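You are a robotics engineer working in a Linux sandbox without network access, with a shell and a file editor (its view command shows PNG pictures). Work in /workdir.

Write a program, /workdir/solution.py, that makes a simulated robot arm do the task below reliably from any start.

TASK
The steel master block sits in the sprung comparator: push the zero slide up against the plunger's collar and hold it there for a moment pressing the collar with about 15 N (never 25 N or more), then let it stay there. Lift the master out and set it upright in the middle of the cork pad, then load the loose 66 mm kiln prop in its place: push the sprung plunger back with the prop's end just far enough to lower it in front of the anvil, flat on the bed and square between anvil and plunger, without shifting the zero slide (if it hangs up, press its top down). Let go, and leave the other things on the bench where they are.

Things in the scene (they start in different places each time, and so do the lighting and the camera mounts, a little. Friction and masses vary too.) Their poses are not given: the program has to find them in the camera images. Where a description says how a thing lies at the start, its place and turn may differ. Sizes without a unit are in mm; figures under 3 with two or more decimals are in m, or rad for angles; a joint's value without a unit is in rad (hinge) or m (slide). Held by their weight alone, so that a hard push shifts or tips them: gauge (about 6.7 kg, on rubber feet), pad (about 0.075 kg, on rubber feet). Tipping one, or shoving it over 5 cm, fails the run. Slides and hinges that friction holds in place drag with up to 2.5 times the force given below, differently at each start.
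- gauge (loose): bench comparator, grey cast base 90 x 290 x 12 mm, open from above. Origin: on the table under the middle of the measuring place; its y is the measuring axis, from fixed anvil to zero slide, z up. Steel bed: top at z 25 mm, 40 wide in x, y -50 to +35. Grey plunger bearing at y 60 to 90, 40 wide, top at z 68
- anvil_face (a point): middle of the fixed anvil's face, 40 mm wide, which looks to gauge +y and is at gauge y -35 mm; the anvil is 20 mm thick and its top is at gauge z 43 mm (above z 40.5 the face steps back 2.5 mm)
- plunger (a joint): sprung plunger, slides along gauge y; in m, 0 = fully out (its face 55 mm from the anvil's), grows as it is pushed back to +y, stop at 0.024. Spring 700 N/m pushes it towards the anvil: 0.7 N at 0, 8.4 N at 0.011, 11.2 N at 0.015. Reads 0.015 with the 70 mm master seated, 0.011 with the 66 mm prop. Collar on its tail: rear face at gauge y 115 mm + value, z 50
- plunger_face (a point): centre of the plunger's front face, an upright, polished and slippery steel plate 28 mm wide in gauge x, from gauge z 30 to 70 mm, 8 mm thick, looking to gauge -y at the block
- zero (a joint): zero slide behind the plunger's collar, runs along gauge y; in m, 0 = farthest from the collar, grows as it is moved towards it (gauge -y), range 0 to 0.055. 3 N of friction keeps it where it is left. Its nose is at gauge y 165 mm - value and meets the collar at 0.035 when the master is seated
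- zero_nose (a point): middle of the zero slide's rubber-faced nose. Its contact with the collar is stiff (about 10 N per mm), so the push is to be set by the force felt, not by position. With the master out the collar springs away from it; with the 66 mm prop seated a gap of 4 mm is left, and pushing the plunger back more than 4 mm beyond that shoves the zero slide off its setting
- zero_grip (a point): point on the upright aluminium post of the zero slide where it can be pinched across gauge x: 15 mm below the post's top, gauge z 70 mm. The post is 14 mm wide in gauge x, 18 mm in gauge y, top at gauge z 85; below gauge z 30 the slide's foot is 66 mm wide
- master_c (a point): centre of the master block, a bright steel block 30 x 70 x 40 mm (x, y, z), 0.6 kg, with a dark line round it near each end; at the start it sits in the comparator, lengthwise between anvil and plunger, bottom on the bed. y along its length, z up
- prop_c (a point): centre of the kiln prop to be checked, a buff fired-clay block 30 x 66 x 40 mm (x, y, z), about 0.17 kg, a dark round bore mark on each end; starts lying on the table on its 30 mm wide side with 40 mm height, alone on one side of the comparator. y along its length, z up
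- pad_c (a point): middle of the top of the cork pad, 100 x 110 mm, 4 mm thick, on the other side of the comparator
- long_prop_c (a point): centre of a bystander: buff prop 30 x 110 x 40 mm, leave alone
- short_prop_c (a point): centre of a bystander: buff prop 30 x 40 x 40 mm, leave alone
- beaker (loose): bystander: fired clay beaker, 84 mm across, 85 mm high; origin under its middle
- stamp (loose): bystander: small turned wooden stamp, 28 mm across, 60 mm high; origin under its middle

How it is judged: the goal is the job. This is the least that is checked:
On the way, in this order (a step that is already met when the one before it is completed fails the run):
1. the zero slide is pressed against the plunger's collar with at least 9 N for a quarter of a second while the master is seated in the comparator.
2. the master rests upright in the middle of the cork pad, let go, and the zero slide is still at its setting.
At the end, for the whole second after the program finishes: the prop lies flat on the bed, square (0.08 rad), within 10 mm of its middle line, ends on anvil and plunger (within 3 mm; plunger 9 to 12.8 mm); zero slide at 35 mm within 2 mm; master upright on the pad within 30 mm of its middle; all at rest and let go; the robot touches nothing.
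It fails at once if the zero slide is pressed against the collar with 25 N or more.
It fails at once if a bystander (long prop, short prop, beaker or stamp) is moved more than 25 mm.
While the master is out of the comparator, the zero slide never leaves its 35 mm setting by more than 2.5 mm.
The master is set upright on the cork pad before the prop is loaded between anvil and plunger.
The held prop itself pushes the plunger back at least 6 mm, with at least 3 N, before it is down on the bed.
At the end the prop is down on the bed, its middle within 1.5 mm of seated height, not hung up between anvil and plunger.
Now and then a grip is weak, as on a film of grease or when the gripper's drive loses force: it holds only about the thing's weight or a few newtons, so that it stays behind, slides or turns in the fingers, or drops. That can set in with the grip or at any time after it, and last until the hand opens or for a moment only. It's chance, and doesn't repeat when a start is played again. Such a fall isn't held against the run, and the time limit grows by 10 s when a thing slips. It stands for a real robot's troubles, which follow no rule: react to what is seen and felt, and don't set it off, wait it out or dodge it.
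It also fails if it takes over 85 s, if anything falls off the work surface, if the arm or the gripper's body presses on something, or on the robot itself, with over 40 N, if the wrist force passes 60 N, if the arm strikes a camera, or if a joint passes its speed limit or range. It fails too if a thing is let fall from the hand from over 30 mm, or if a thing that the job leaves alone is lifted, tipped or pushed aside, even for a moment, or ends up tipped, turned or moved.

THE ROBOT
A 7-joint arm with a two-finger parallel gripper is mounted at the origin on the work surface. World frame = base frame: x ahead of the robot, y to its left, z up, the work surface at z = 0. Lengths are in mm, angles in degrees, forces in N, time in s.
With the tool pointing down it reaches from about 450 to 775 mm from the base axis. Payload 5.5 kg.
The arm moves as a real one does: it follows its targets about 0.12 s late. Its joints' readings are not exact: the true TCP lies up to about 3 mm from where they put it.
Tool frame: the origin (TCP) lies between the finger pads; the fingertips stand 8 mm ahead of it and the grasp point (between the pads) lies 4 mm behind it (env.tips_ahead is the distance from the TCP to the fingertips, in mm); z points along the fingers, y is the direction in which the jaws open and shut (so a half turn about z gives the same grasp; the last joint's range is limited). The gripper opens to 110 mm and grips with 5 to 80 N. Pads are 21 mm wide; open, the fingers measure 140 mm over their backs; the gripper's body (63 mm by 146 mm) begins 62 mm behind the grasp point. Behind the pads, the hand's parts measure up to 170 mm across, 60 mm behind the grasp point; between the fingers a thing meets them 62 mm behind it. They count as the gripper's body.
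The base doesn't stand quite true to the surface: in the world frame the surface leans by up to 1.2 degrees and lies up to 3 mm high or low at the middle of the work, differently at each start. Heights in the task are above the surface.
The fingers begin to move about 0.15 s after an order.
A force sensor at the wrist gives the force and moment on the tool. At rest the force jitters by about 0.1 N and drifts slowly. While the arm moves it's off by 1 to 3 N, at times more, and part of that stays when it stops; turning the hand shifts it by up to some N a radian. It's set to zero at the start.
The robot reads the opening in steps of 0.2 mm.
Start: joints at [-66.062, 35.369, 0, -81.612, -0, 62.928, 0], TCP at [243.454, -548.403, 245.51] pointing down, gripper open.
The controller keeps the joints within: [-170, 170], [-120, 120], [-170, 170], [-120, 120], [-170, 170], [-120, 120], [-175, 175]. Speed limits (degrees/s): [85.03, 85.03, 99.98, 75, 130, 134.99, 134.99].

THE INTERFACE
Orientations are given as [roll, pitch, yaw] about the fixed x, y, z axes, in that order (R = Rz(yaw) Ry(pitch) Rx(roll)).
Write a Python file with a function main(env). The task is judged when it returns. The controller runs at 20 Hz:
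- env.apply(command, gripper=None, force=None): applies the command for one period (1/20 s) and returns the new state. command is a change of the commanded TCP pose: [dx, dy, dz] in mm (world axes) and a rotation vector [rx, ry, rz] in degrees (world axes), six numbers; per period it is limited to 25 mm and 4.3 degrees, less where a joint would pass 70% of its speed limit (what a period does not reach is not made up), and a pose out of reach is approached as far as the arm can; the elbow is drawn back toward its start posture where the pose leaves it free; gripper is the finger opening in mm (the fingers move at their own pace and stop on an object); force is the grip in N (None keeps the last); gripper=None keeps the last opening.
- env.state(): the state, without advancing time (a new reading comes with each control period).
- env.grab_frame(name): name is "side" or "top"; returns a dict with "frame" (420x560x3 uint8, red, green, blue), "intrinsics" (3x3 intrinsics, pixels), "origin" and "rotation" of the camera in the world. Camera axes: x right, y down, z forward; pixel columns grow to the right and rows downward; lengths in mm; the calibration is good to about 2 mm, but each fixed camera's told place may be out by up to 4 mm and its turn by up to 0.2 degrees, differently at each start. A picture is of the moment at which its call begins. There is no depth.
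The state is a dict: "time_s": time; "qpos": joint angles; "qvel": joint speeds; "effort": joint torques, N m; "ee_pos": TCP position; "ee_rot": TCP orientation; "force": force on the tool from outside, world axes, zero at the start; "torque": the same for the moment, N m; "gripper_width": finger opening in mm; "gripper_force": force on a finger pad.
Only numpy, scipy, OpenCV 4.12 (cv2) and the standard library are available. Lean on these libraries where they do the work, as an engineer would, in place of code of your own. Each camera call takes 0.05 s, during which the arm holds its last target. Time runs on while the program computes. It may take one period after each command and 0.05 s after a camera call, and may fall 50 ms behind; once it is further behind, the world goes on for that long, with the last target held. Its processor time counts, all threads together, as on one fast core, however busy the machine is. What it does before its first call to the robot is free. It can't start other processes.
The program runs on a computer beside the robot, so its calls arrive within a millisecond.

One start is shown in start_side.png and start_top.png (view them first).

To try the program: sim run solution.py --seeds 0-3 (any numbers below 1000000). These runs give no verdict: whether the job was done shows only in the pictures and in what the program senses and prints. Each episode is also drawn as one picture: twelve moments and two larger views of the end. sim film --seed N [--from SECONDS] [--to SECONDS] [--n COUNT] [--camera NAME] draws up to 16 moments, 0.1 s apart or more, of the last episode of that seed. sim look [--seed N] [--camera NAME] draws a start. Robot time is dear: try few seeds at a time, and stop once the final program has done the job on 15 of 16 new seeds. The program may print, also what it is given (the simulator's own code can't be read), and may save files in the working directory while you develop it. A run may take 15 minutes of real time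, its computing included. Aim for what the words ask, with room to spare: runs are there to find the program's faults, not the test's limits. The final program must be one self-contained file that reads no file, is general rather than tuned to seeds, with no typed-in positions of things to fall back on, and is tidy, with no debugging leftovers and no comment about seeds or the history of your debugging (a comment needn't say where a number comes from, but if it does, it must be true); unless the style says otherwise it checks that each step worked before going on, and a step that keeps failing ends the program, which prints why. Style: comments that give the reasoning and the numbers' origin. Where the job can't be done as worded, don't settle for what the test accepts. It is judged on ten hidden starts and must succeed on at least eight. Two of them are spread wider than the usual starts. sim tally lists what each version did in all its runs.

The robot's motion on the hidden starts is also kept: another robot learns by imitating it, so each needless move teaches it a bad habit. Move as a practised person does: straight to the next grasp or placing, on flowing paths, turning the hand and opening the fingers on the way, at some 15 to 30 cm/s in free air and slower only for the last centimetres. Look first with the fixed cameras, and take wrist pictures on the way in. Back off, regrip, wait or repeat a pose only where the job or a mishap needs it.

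View /workdir/start_side.png

View /workdir/start_top.png

```bash
cd /workdir; ls -la; sim --help; nproc; python3 -c "import cv2, scipy, numpy; print(cv2.__version__, scipy.__version__, numpy.__version__)"
```

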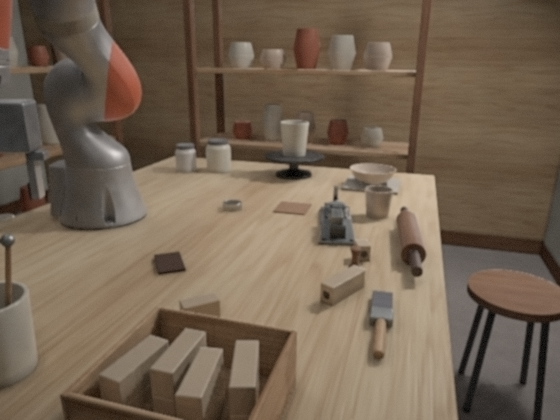

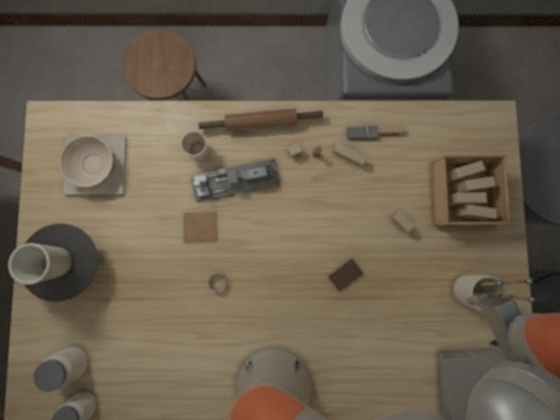

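```text
total 580
drwxr-xr-x  3 agent agent   4096 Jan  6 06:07 .
drwxr-xr-x 23 root  root    4096 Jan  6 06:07 ..
drwxr-xr-x  2 agent agent   4096 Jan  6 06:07 pics
-rw-r--r--  1 agent agent 292496 Jan  1  1970 start_side.png
-rw-r--r--  1 agent agent 282710 Jan  1  1970 start_top.png
usage: sim [-h] {run,look,film,tally} ...

positional arguments:
  {run,look,film,tally}

options:
  -h, --help            show this help message and exit
4
4.12.0 1.16.1 2.3.5
```

```bash
cd /workdir; sim run --help; sim look --help; sim film --help; ls pics
cat > grab.py <<'E'
import numpy as np, pickle, time, os
def main(env):
    d={}
    for n in ('top','side'):
        d[n]=[env.grab_frame(n) for _ in range(3)]
    d['s']=env.state()
    print(d['s'], env.tips_ahead, [a for a in dir(env) if a[0]!='_'])
    for n in ('top','side'):
        print({k:v for k,v in d[n][0].items() if k!='frame'})
    os.makedirs('data',exist_ok=True)
    pickle.dump(d,open('data/g_%d.pkl'%time.time_ns(),'wb'))
E
time sim run grab.py --seeds 0-1; ls data pics
```

```text
usage: sim run [-h] [--seeds SEEDS] [--film] program

positional arguments:
  program

options:
  -h, --help     show this help message and exit
  --seeds SEEDS
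  --film
usage: sim look [-h] [--seed SEED] [--camera CAMERA]

options:
  -h, --help       show this help message and exit
  --seed SEED
  --camera CAMERA
usage: sim film [-h] [--seed SEED] [--from START] [--to STOP] [--n N]
                [--camera CAMERA]

options:
  -h, --help       show this help message and exit
  --seed SEED
  --from START
  --to STOP
  --n N
  --camera CAMERA
seed 0: ran (1.6 s)
  peaks (forces smoothed over 0.04 s; joint_speed as a share of its limit): {'wrist_N': 0.03, 'joint_speed': 0.0}
  printed:
    {'time_s': 0.3, 'qpos': array([-6.60620015e+01,  3.53686898e+01, -7.70489175e-05, -8.16118366e+01,
           -2.50721464e-04,  6.29278806e+01, -2.81930631e-04]), 'qvel': array([ 0.00056763, -0.02312705, -0.01439224,  0.0435926 , -0.00718935,
           -0.01983698,  0.02440543]), 'effort': array([-2.67389312e-01, -5.98709263e+01, -6.15605155e-01,  2.48873306e+01,
           -6.62655740e-01, -2.39358507e-02, -1.79880606e-02]), 'ee_pos': array([ 243.45340214, -548.40612293,  245.51187325]), 'ee_rot': array([-1.79999732e+02,  9.15930174e-02,  1.13938332e+02]), 'force': array([-0.07237905,  0.02580688, -0.08250631]), 'torque': array([ 0.007878  , -0.00921003,  0.00383173]), 'gripper_force': 0.0, 'gripper_width': 110.594} 8.0 ['Unreachable', 'apply', 'grab_frame', 'state', 'tips_ahead']
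    {'intrinsics': array([[358.64020299,   0.        , 276.02691119],
           [  0.        , 358.64020299, 209.83636779],
           [  0.        ,   0.        ,   1.        ]]), 'origin': array([ 414.67432738,  -22.65361581, 1204.3657883 ]), 'rotation': array([-172.52209884,    0.51583079,  -90.33866727])}
    {'intrinsics': array([[450.12039048,   0.        , 284.34739585],
           [  0.        , 450.12039048, 211.7299107 ],
           [  0.        ,   0.        ,   1.        ]]), 'origin': array([  843.234564  , -1060.95343941,   423.17860253]), 'rotation': array([-107.7685165 ,   -0.78474743,   15.00682748])}
seed 1: ran (1.6 s)
  peaks (forces smoothed over 0.04 s; joint_speed as a share of its limit): {'wrist_N': 0.03, 'joint_speed': 0.0}
  printed:
    {'time_s': 0.3, 'qpos': array([-6.60622228e+01,  3.53678791e+01,  2.77304782e-05, -8.16121999e+01,
           -4.59498486e-04,  6.29279567e+01,  5.19159566e-04]), 'qvel': array([-0.01393047,  0.00539039, -0.01183773,  0.00766592,  0.01706113,
            0.04344554, -0.03108858]), 'effort': array([ 9.58047666e-01, -6.00388121e+01, -1.40186581e-02,  2.47822989e+01,
           -5.98559154e-01, -2.56846318e-03, -1.78270358e-03]), 'ee_pos': array([ 243.45072893, -548.40551084,  245.51809932]), 'ee_rot': array([-1.79999607e+02,  9.19642354e-02,  1.13937490e+02]), 'force': array([-0.14128957, -0.1088218 ,  0.03346295]), 'torque': array([-0.00357806, -0.01069082,  0.0132578 ]), 'gripper_force': 0.0, 'gripper_width': 110.594} 8.0 ['Unreachable', 'apply', 'grab_frame', 'state', 'tips_ahead']
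    {'intrinsics': array([[358.64020299,   0.        , 276.02691119],
           [  0.        , 358.64020299, 209.83636779],
           [  0.        ,   0.        ,   1.        ]]), 'origin': array([ 418.65451707,    1.59763489, 1227.42827284]), 'rotation': array([-1.72993172e+02, -2.35323788e-02, -9.11699451e+01])}
    {'intrinsics': array([[450.12039048,   0.        , 284.34739585],
           [  0.        , 450.12039048, 211.7299107 ],
           [  0.        ,   0.        ,   1.        ]]), 'origin': array([  849.62755046, -1040.81114238,   443.83954748]), 'rotation': array([-109.08144378,    2.42675902,   14.44172387])}
2 run
data:
g_1799215688476680874.pkl
g_1799215688730968883.pkl

pics:

real	0m6.422s
user	0m0.042s
sys	0m0.032s
```

```bash
cd /workdir; sim run grab.py --seeds 2-19 | grep -c ran; sim look --seed 0; cat > conv.py <<'E'
import glob,pickle,cv2,numpy as np,os
fs=sorted(glob.glob('data/g_*.pkl'))
for i,f in enumerate(fs):
    d=pickle.load(open(f,'rb')); print(i,f,d['top'][0]['origin'].round(),d['side'][0]['origin'].round(), np.std(d['top'][0]['frame'].astype(float)-d['top'][1]['frame']))
E
python3 conv.py; ls pics
```

```text
18
picture: /workdir/pics/look_1.png
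0 data/g_1799215688476680874.pkl [ 419.    2. 1227.] [  850. -1041.   444.] 2.517843605023833
1 data/g_1799215688730968883.pkl [ 415.  -23. 1204.] [  843. -1061.   423.] 2.440689148868081
2 data/g_1799215703381849459.pkl [ 398.   -5. 1224.] [  814. -1037.   429.] 2.4849082993416007
3 data/g_1799215703663702486.pkl [4.040e+02 1.000e+00 1.229e+03] [  837. -1046.   455.] 2.477976512902762
4 data/g_1799215703672557394.pkl [ 410.   -9. 1214.] [  826. -1051.   432.] 2.537319660131154
5 data/g_1799215703719723124.pkl [ 415.   -7. 1232.] [  863. -1067.   465.] 2.409848310200391
6 data/g_1799215708746311331.pkl [ 387.  -27. 1207.] [  822. -1068.   438.] 2.439393871154937
7 data/g_1799215708967806502.pkl [ 454.  -19. 1220.] [  850. -1058.   439.] 2.398191953877738
8 data/g_1799215709137154056.pkl [ 437.   12. 1220.] [  860. -1052.   470.] 2.3726821423205133
9 data/g_1799215709170796728.pkl [ 424.    8. 1229.] [  863. -1037.   458.] 2.62780135668515
10 data/g_1799215713772334941.pkl [ 402.   21. 1216.] [  821. -1035.   479.] 2.467696814659226
11 data/g_1799215714010153652.pkl [3.97e+02 1.00e+00 1.23e+03] [  845. -1055.   479.] 2.3390261713642846
12 data/g_1799215714066497513.pkl [ 448.   -9. 1231.] [  836. -1053.   453.] 2.500945458835218
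13 data/g_1799215714178900028.pkl [ 452.  -15. 1236.] [  864. -1041.   458.] 2.483409303441189
14 data/g_1799215718564097371.pkl [ 400.  -13. 1225.] [  836. -1053.   445.] 2.4013450293038616
15 data/g_1799215718609742684.pkl [ 413.  -10. 1228.] [  861. -1063.   446.] 2.48426652259889
16 data/g_1799215718720373746.pkl [ 418.    8. 1220.] [  830. -1056.   461.] 2.501288755123232
17 data/g_1799215719255641789.pkl [ 432.   -7. 1215.] [  838. -1071.   420.] 2.4884141744394657
18 data/g_1799215722393877563.pkl [ 398.  -20. 1226.] [  824. -1048.   468.] 2.531063519919609
19 data/g_1799215722399758380.pkl [ 416.  -20. 1224.] [  837. -1060.   446.] 2.533630305436141
look_1.png
```

```bash
cd /workdir; cat > mont.py <<'E'
import glob,pickle,cv2,numpy as np,os
fs=sorted(glob.glob('data/g_*.pkl'))
D=[pickle.load(open(f,'rb')) for f in fs]
for n in ('top','side'):
  for k in range(2):
    ims=[d[n][0]['frame'][:,:,::-1] for d in D[k*9:k*9+9]]
    cv2.imwrite(f'pics/m_{n}{k}.png',np.vstack([np.hstack(ims[r*3:r*3+3]) for r in range(3)]))
E
python3 mont.py
```

View /workdir/pics/m_top0.png

View /workdir/pics/m_top1.png

View /workdir/pics/m_side0.png

View /workdir/pics/look_1.png

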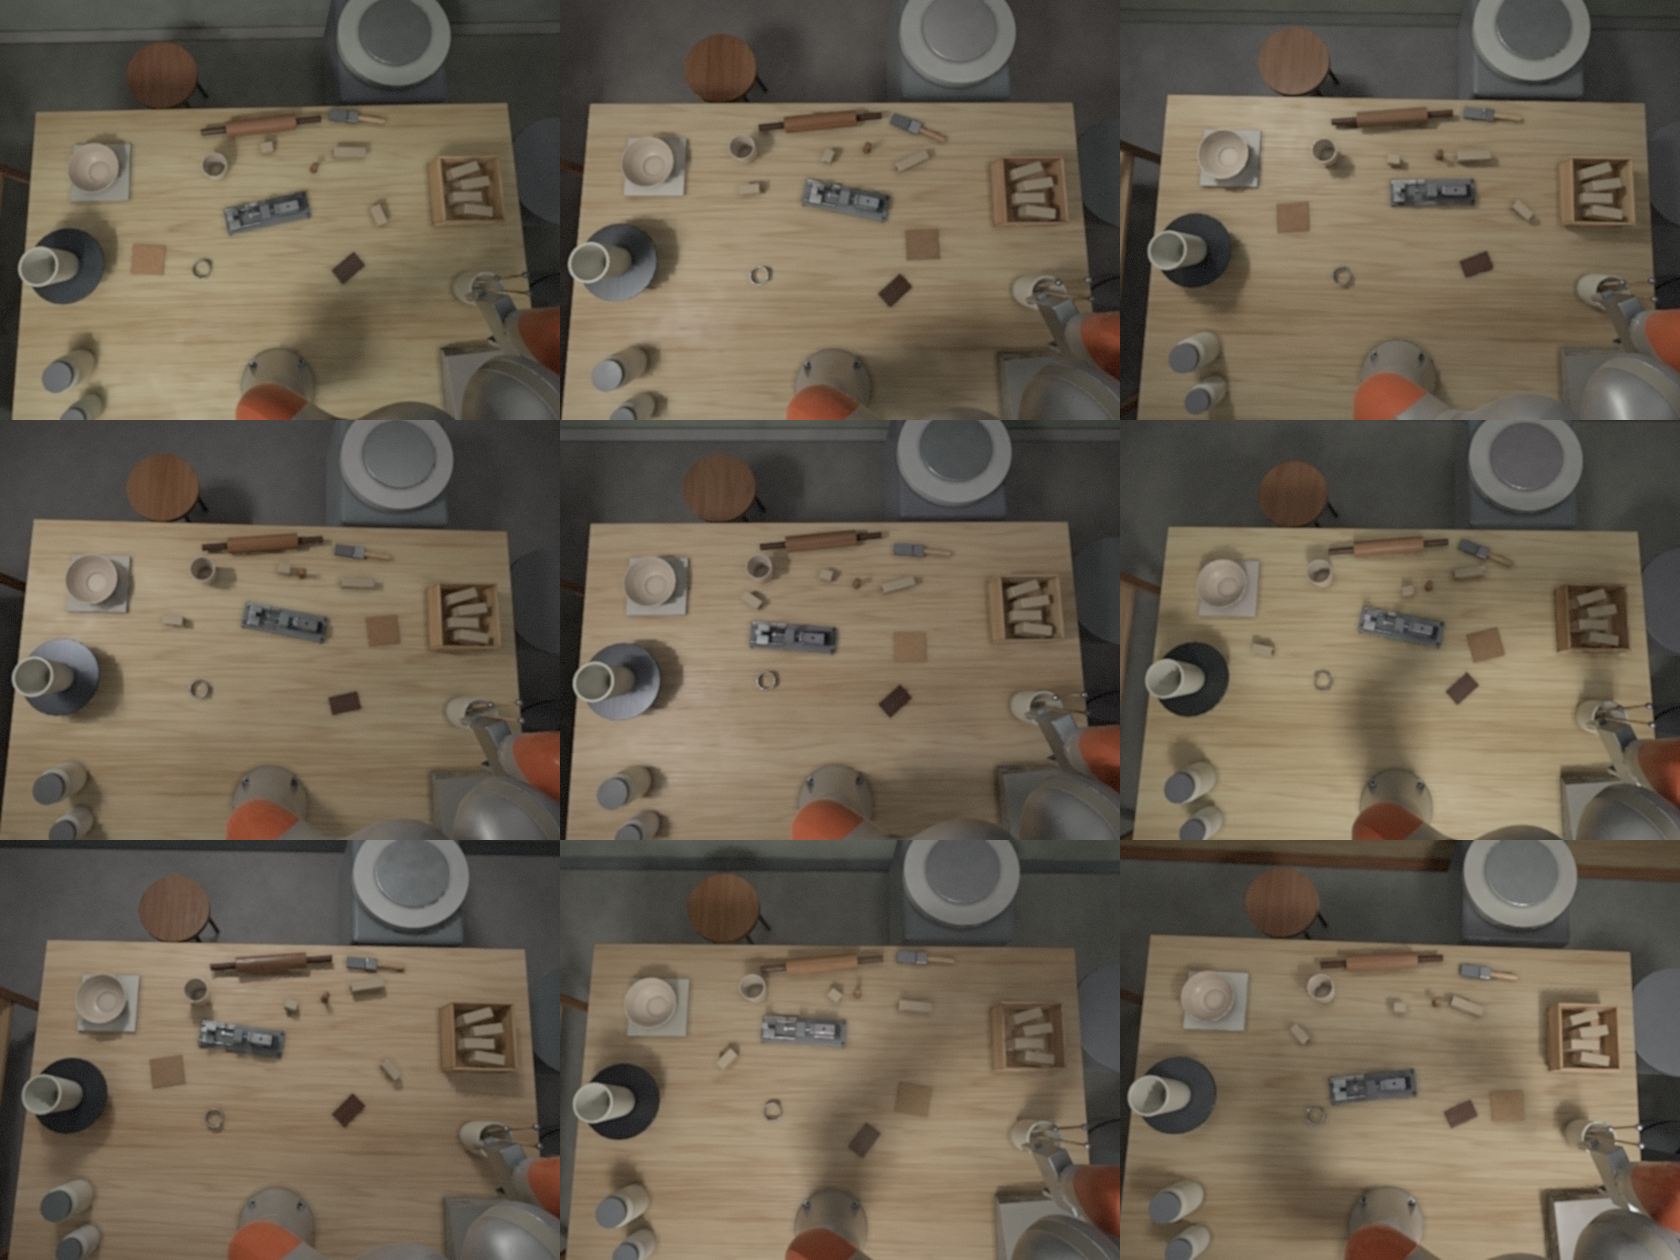

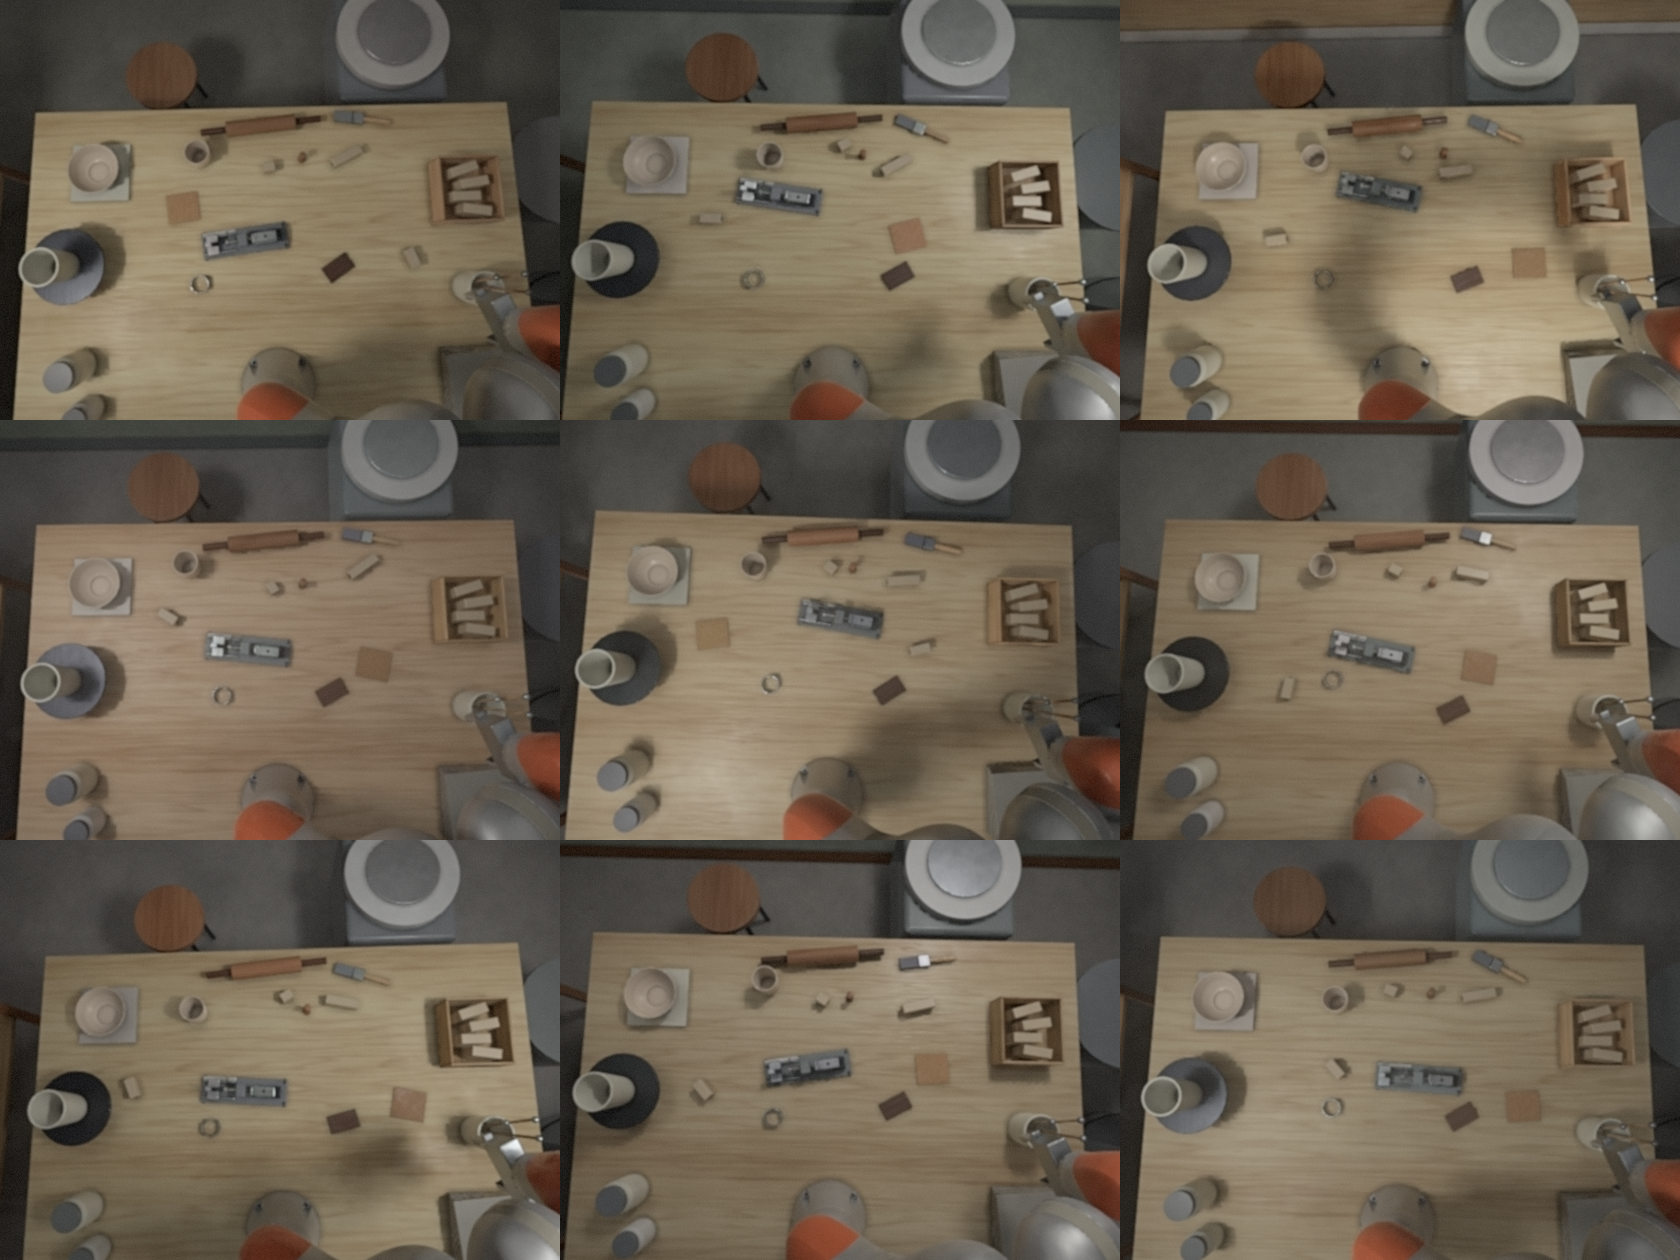

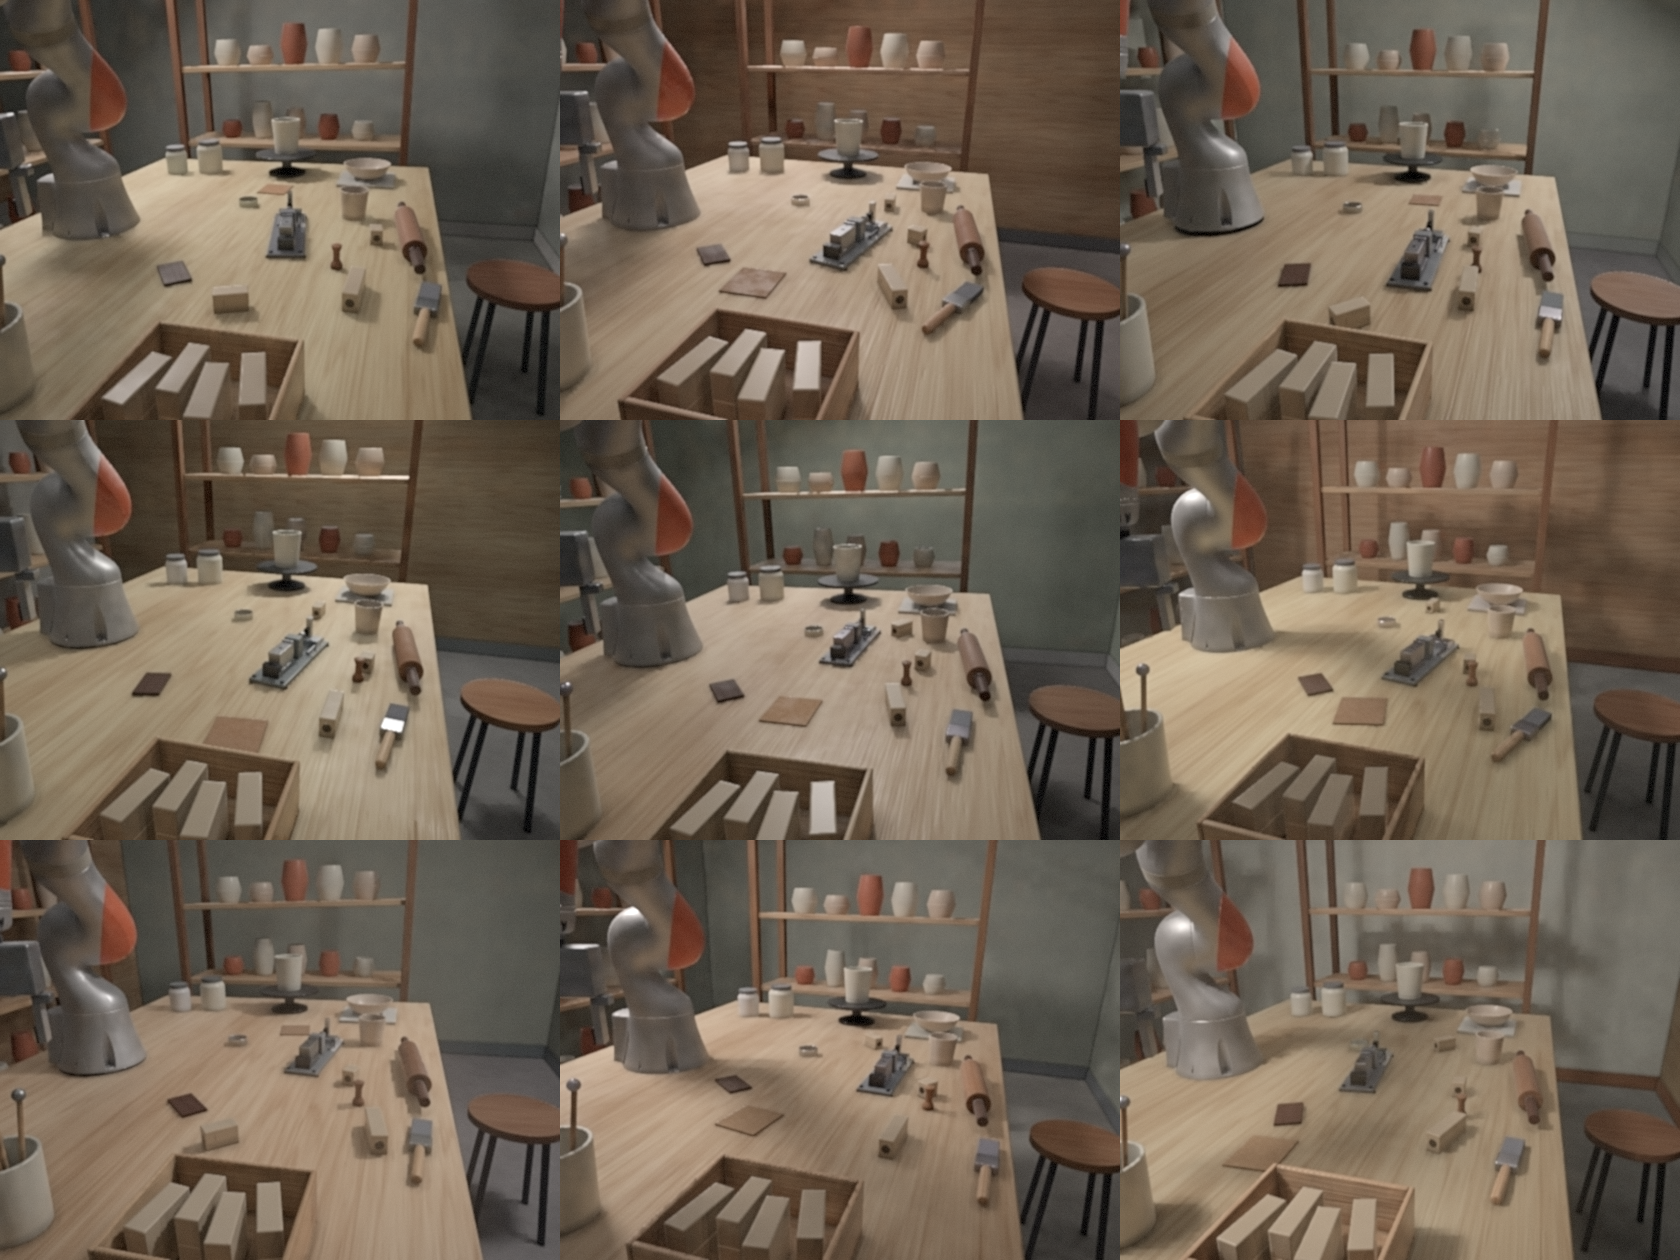

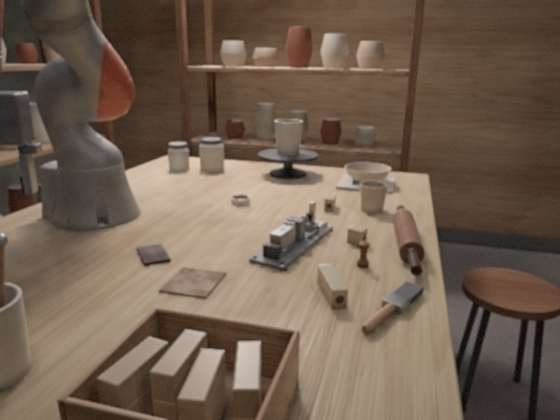

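```bash
cd /workdir; cat > common.py <<'E'
import glob,pickle,cv2,numpy as np
from scipy.spatial.transform import Rotation as Rot
def load():
    return [pickle.load(open(f,'rb')) for f in sorted(glob.glob('data/g_*.pkl'))]
def proj(c,P):
    R=Rot.from_euler('xyz',c['rotation'],degrees=True).as_matrix()
    q=(np.asarray(P,float)-c['origin'])@R
    q=q@c['intrinsics'].T
    return q[...,:2]/q[...,2:]
def mean(fr): return np.mean([f['frame'] for f in fr],0).astype(np.float32)
E
cat > z.py <<'E'
from common import *
D=load()
T=[];S=[]
for d in D[:12]:
    im=mean(d['top']); 
    s=(im.max(2)-im.min(2))/(im.max(2)+1)
    m=((im[...,2]>0.85*im[...,0])).astype(np.uint8); m[:160]=0;m[280:]=0;m[:,:170]=0;m[:,360:]=0
    n,l,st,ce=cv2.connectedComponentsWithStats(m); k=1+st[1:,4].argmax(); u,v=ce[k].astype(int)
    T.append(cv2.resize(im[v-25:v+25,u-55:u+55],None,fx=7,fy=7,interpolation=cv2.INTER_CUBIC))
    c=d['top'][0];R=Rot.from_euler('xyz',c['rotation'],degrees=True).as_matrix()
    r=R@np.linalg.solve(c['intrinsics'],[u,v,1]);P=c['origin']+r*(20-c['origin'][2])/r[2]
    u,v=proj(d['side'][0],P).astype(int);print(P.round())
    S.append(cv2.resize(mean(d['side'])[v-40:v+40,u-45:u+45],None,fx=5,fy=5,interpolation=cv2.INTER_CUBIC))
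cv2.imwrite('pics/zt.png',np.vstack([np.hstack(T[i*2:i*2+2]) for i in range(4)])[...,::-1]*1.4)
cv2.imwrite('pics/zs.png',np.vstack([np.hstack(S[i*4:i*4+4]) for i in range(3)])[...,::-1]*1.3)
E
python3 z.py
```

View /workdir/pics/zt.png

View /workdir/pics/zs.png

```text
[557.  32.  20.]
[607. -40.  20.]
[ 616. -102.   20.]
[601. -37.  20.]
[541. 137.  20.]
[589.  -3.  20.]
[609. 136.  20.]
[637.  99.  20.]
[442.  56.  20.]
[477. 104.  20.]
[615. 183.  20.]
[633.  68.  20.]
[ WARN:0@0.794] global loadsave.cpp:1063 imwrite_ Unsupported depth image for selected encoder is fallbacked to CV_8U.
```

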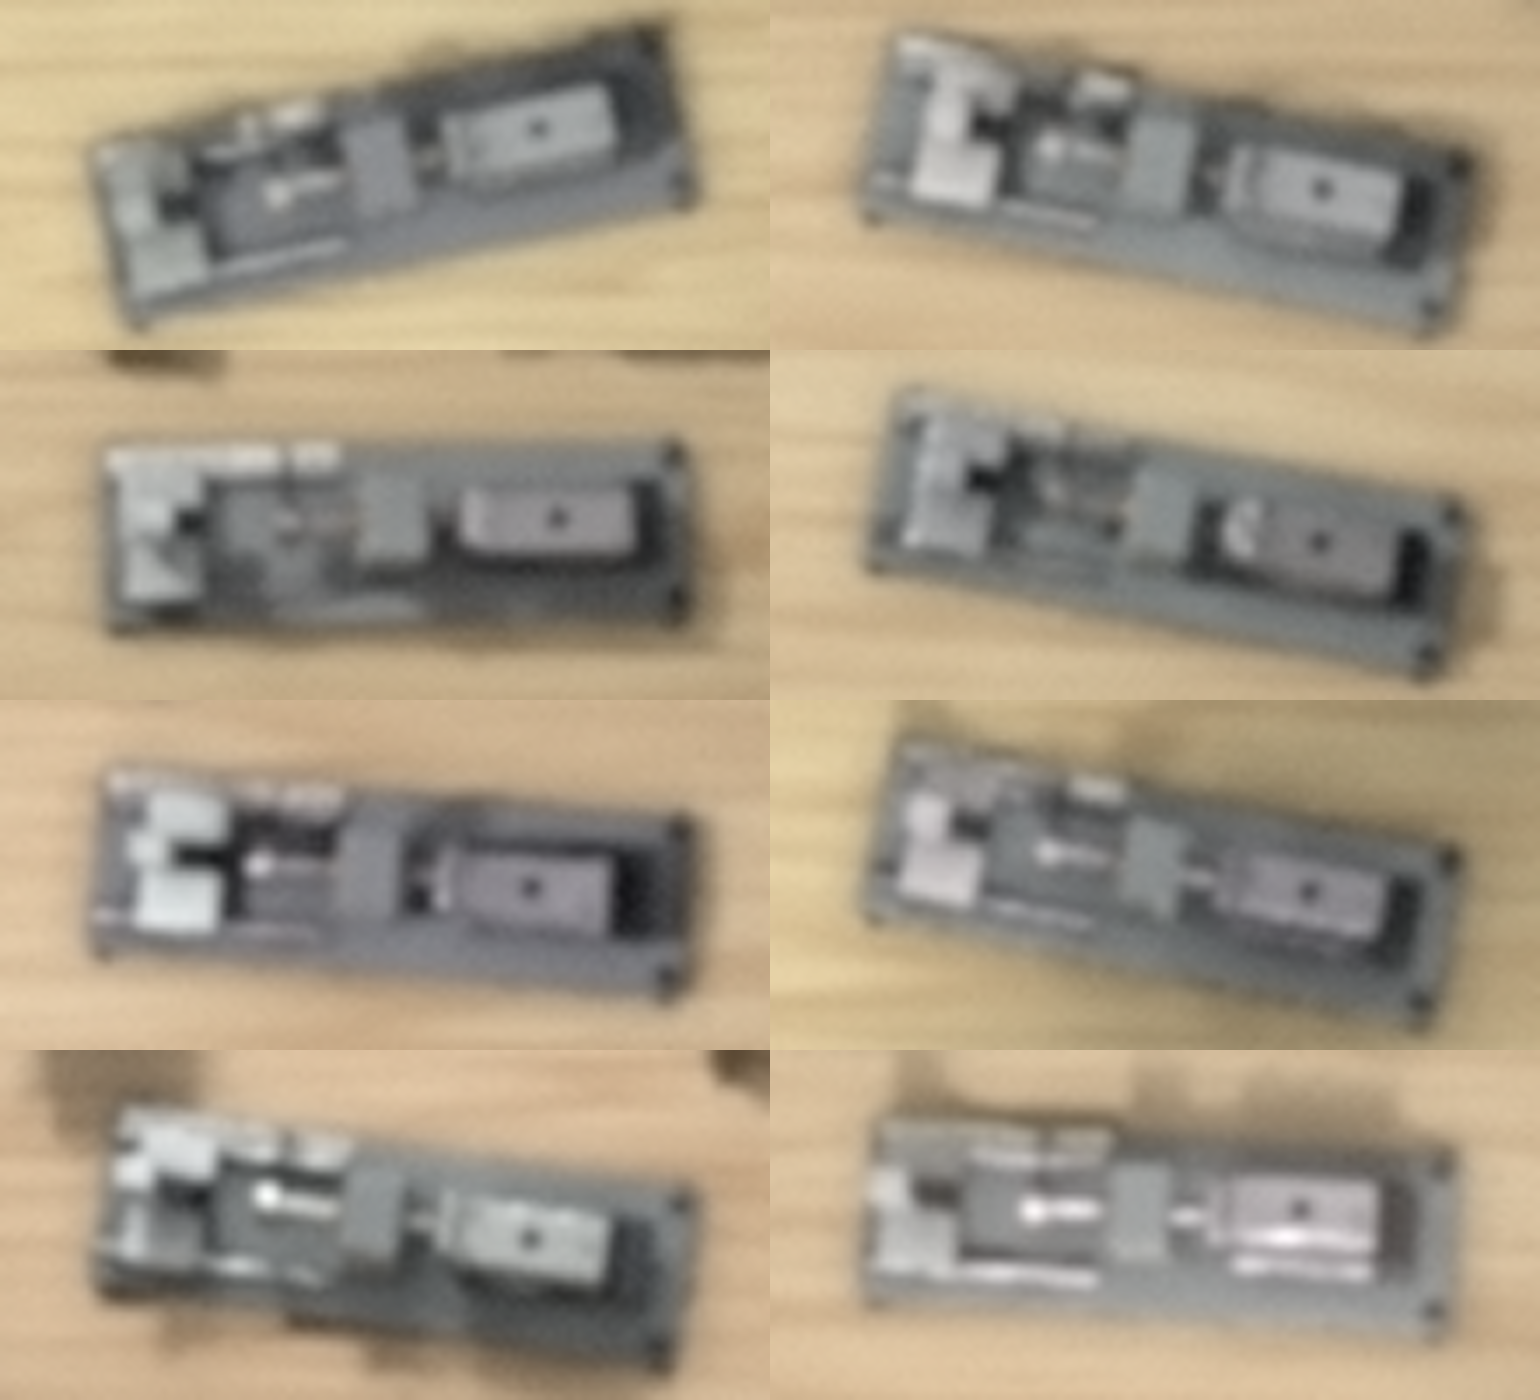

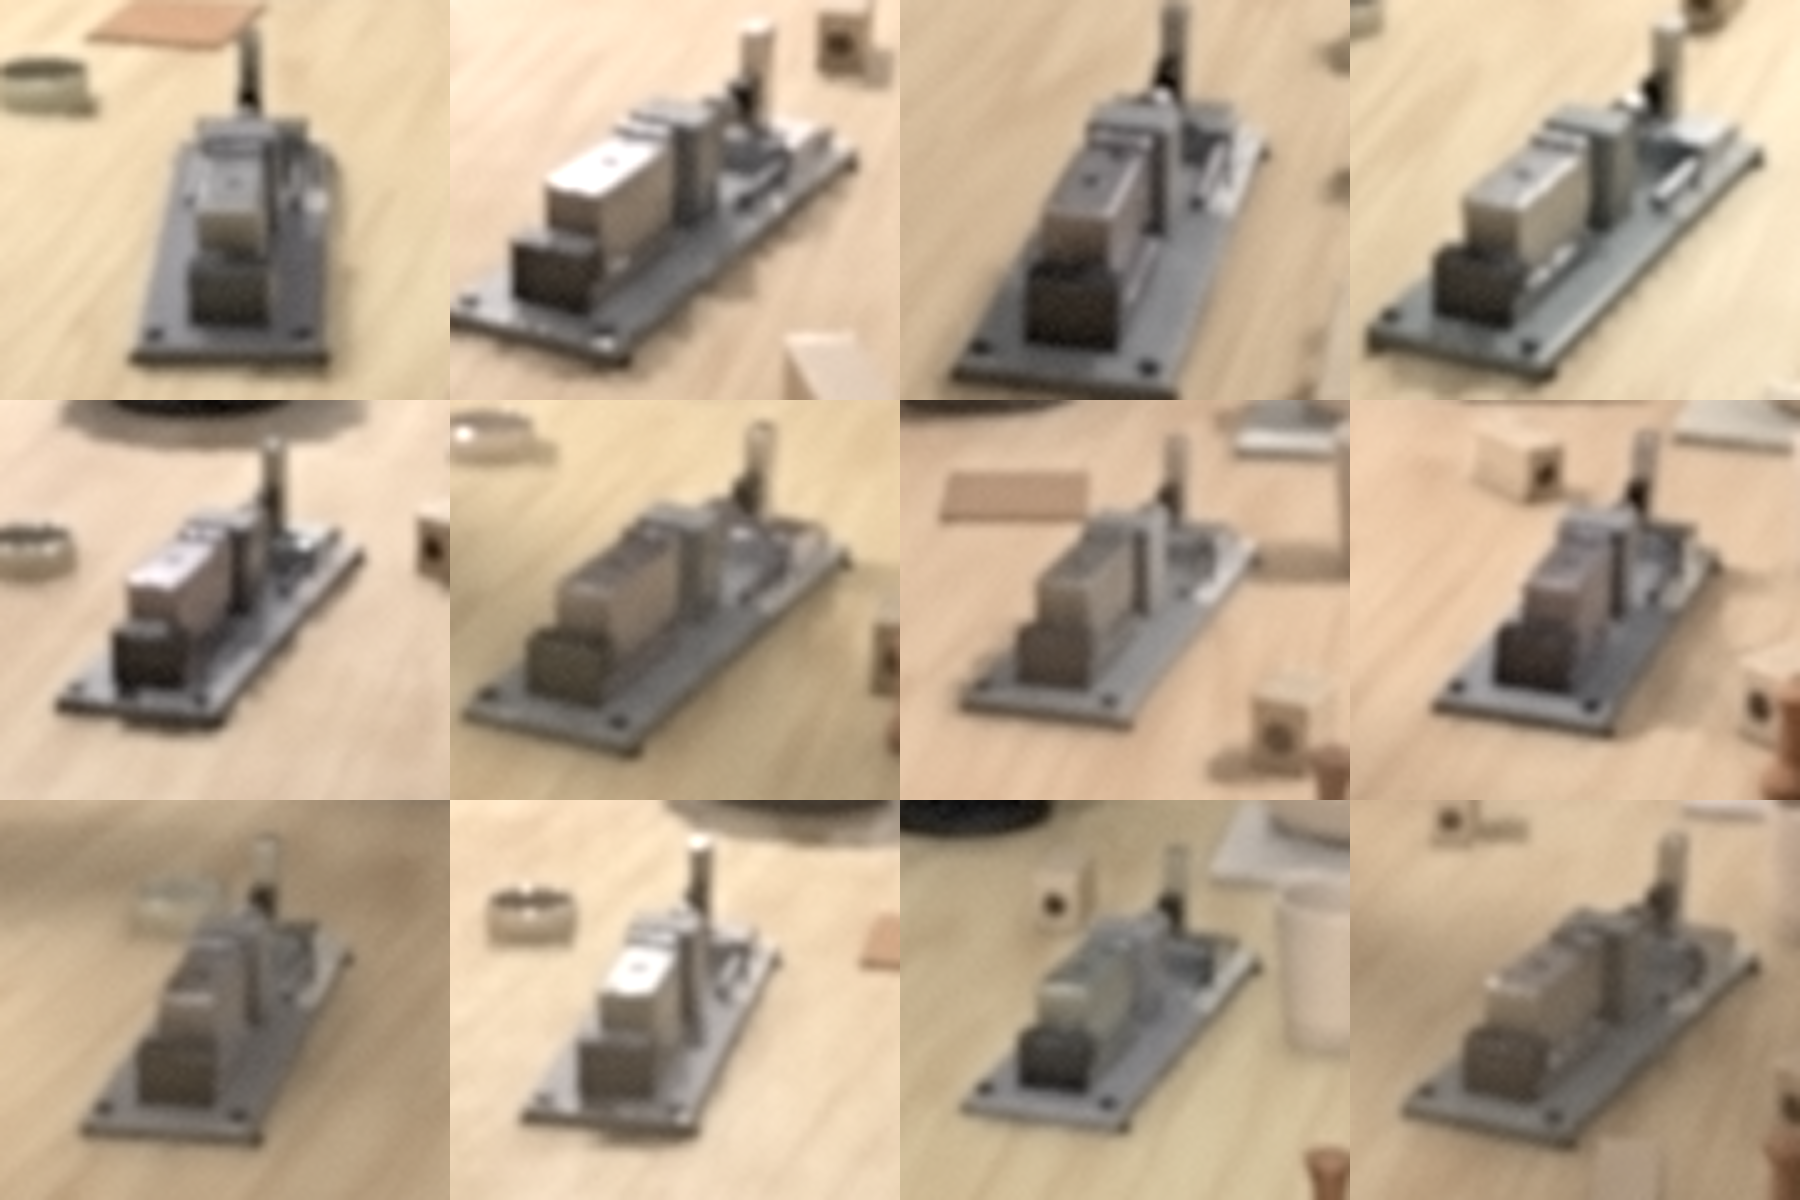

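```bash
cd /workdir; cat > z2.py <<'E'
from common import *
D=load()
xs=np.arange(880,200,-2.);ys=np.arange(620,-620,-2.)
G=np.stack(np.broadcast_arrays(xs[:,None],ys[None],20.),-1)
rows=[]
for d in [D[i] for i in (0,5,7,8,12)]:
    im=mean(d['top']); uv=proj(d['top'][0],G).astype(np.float32)
    r=cv2.remap(im,uv[...,0],uv[...,1],cv2.INTER_CUBIC)
    L=np.log(r+2)
    a=L[...,0]-L[...,1]; b=L[...,1]-L[...,2]
    g=lambda x,s: np.dstack([128+(x-np.median(x))*s]*3)
    rows.append(np.hstack([r*1.3,g(a,1000),g(b,700)]))
cv2.imwrite('pics/z2.png',np.clip(np.vstack(rows)[...,::-1],0,255).astype(np.uint8))
E
python3 z2.py
```

View /workdir/pics/z2.png

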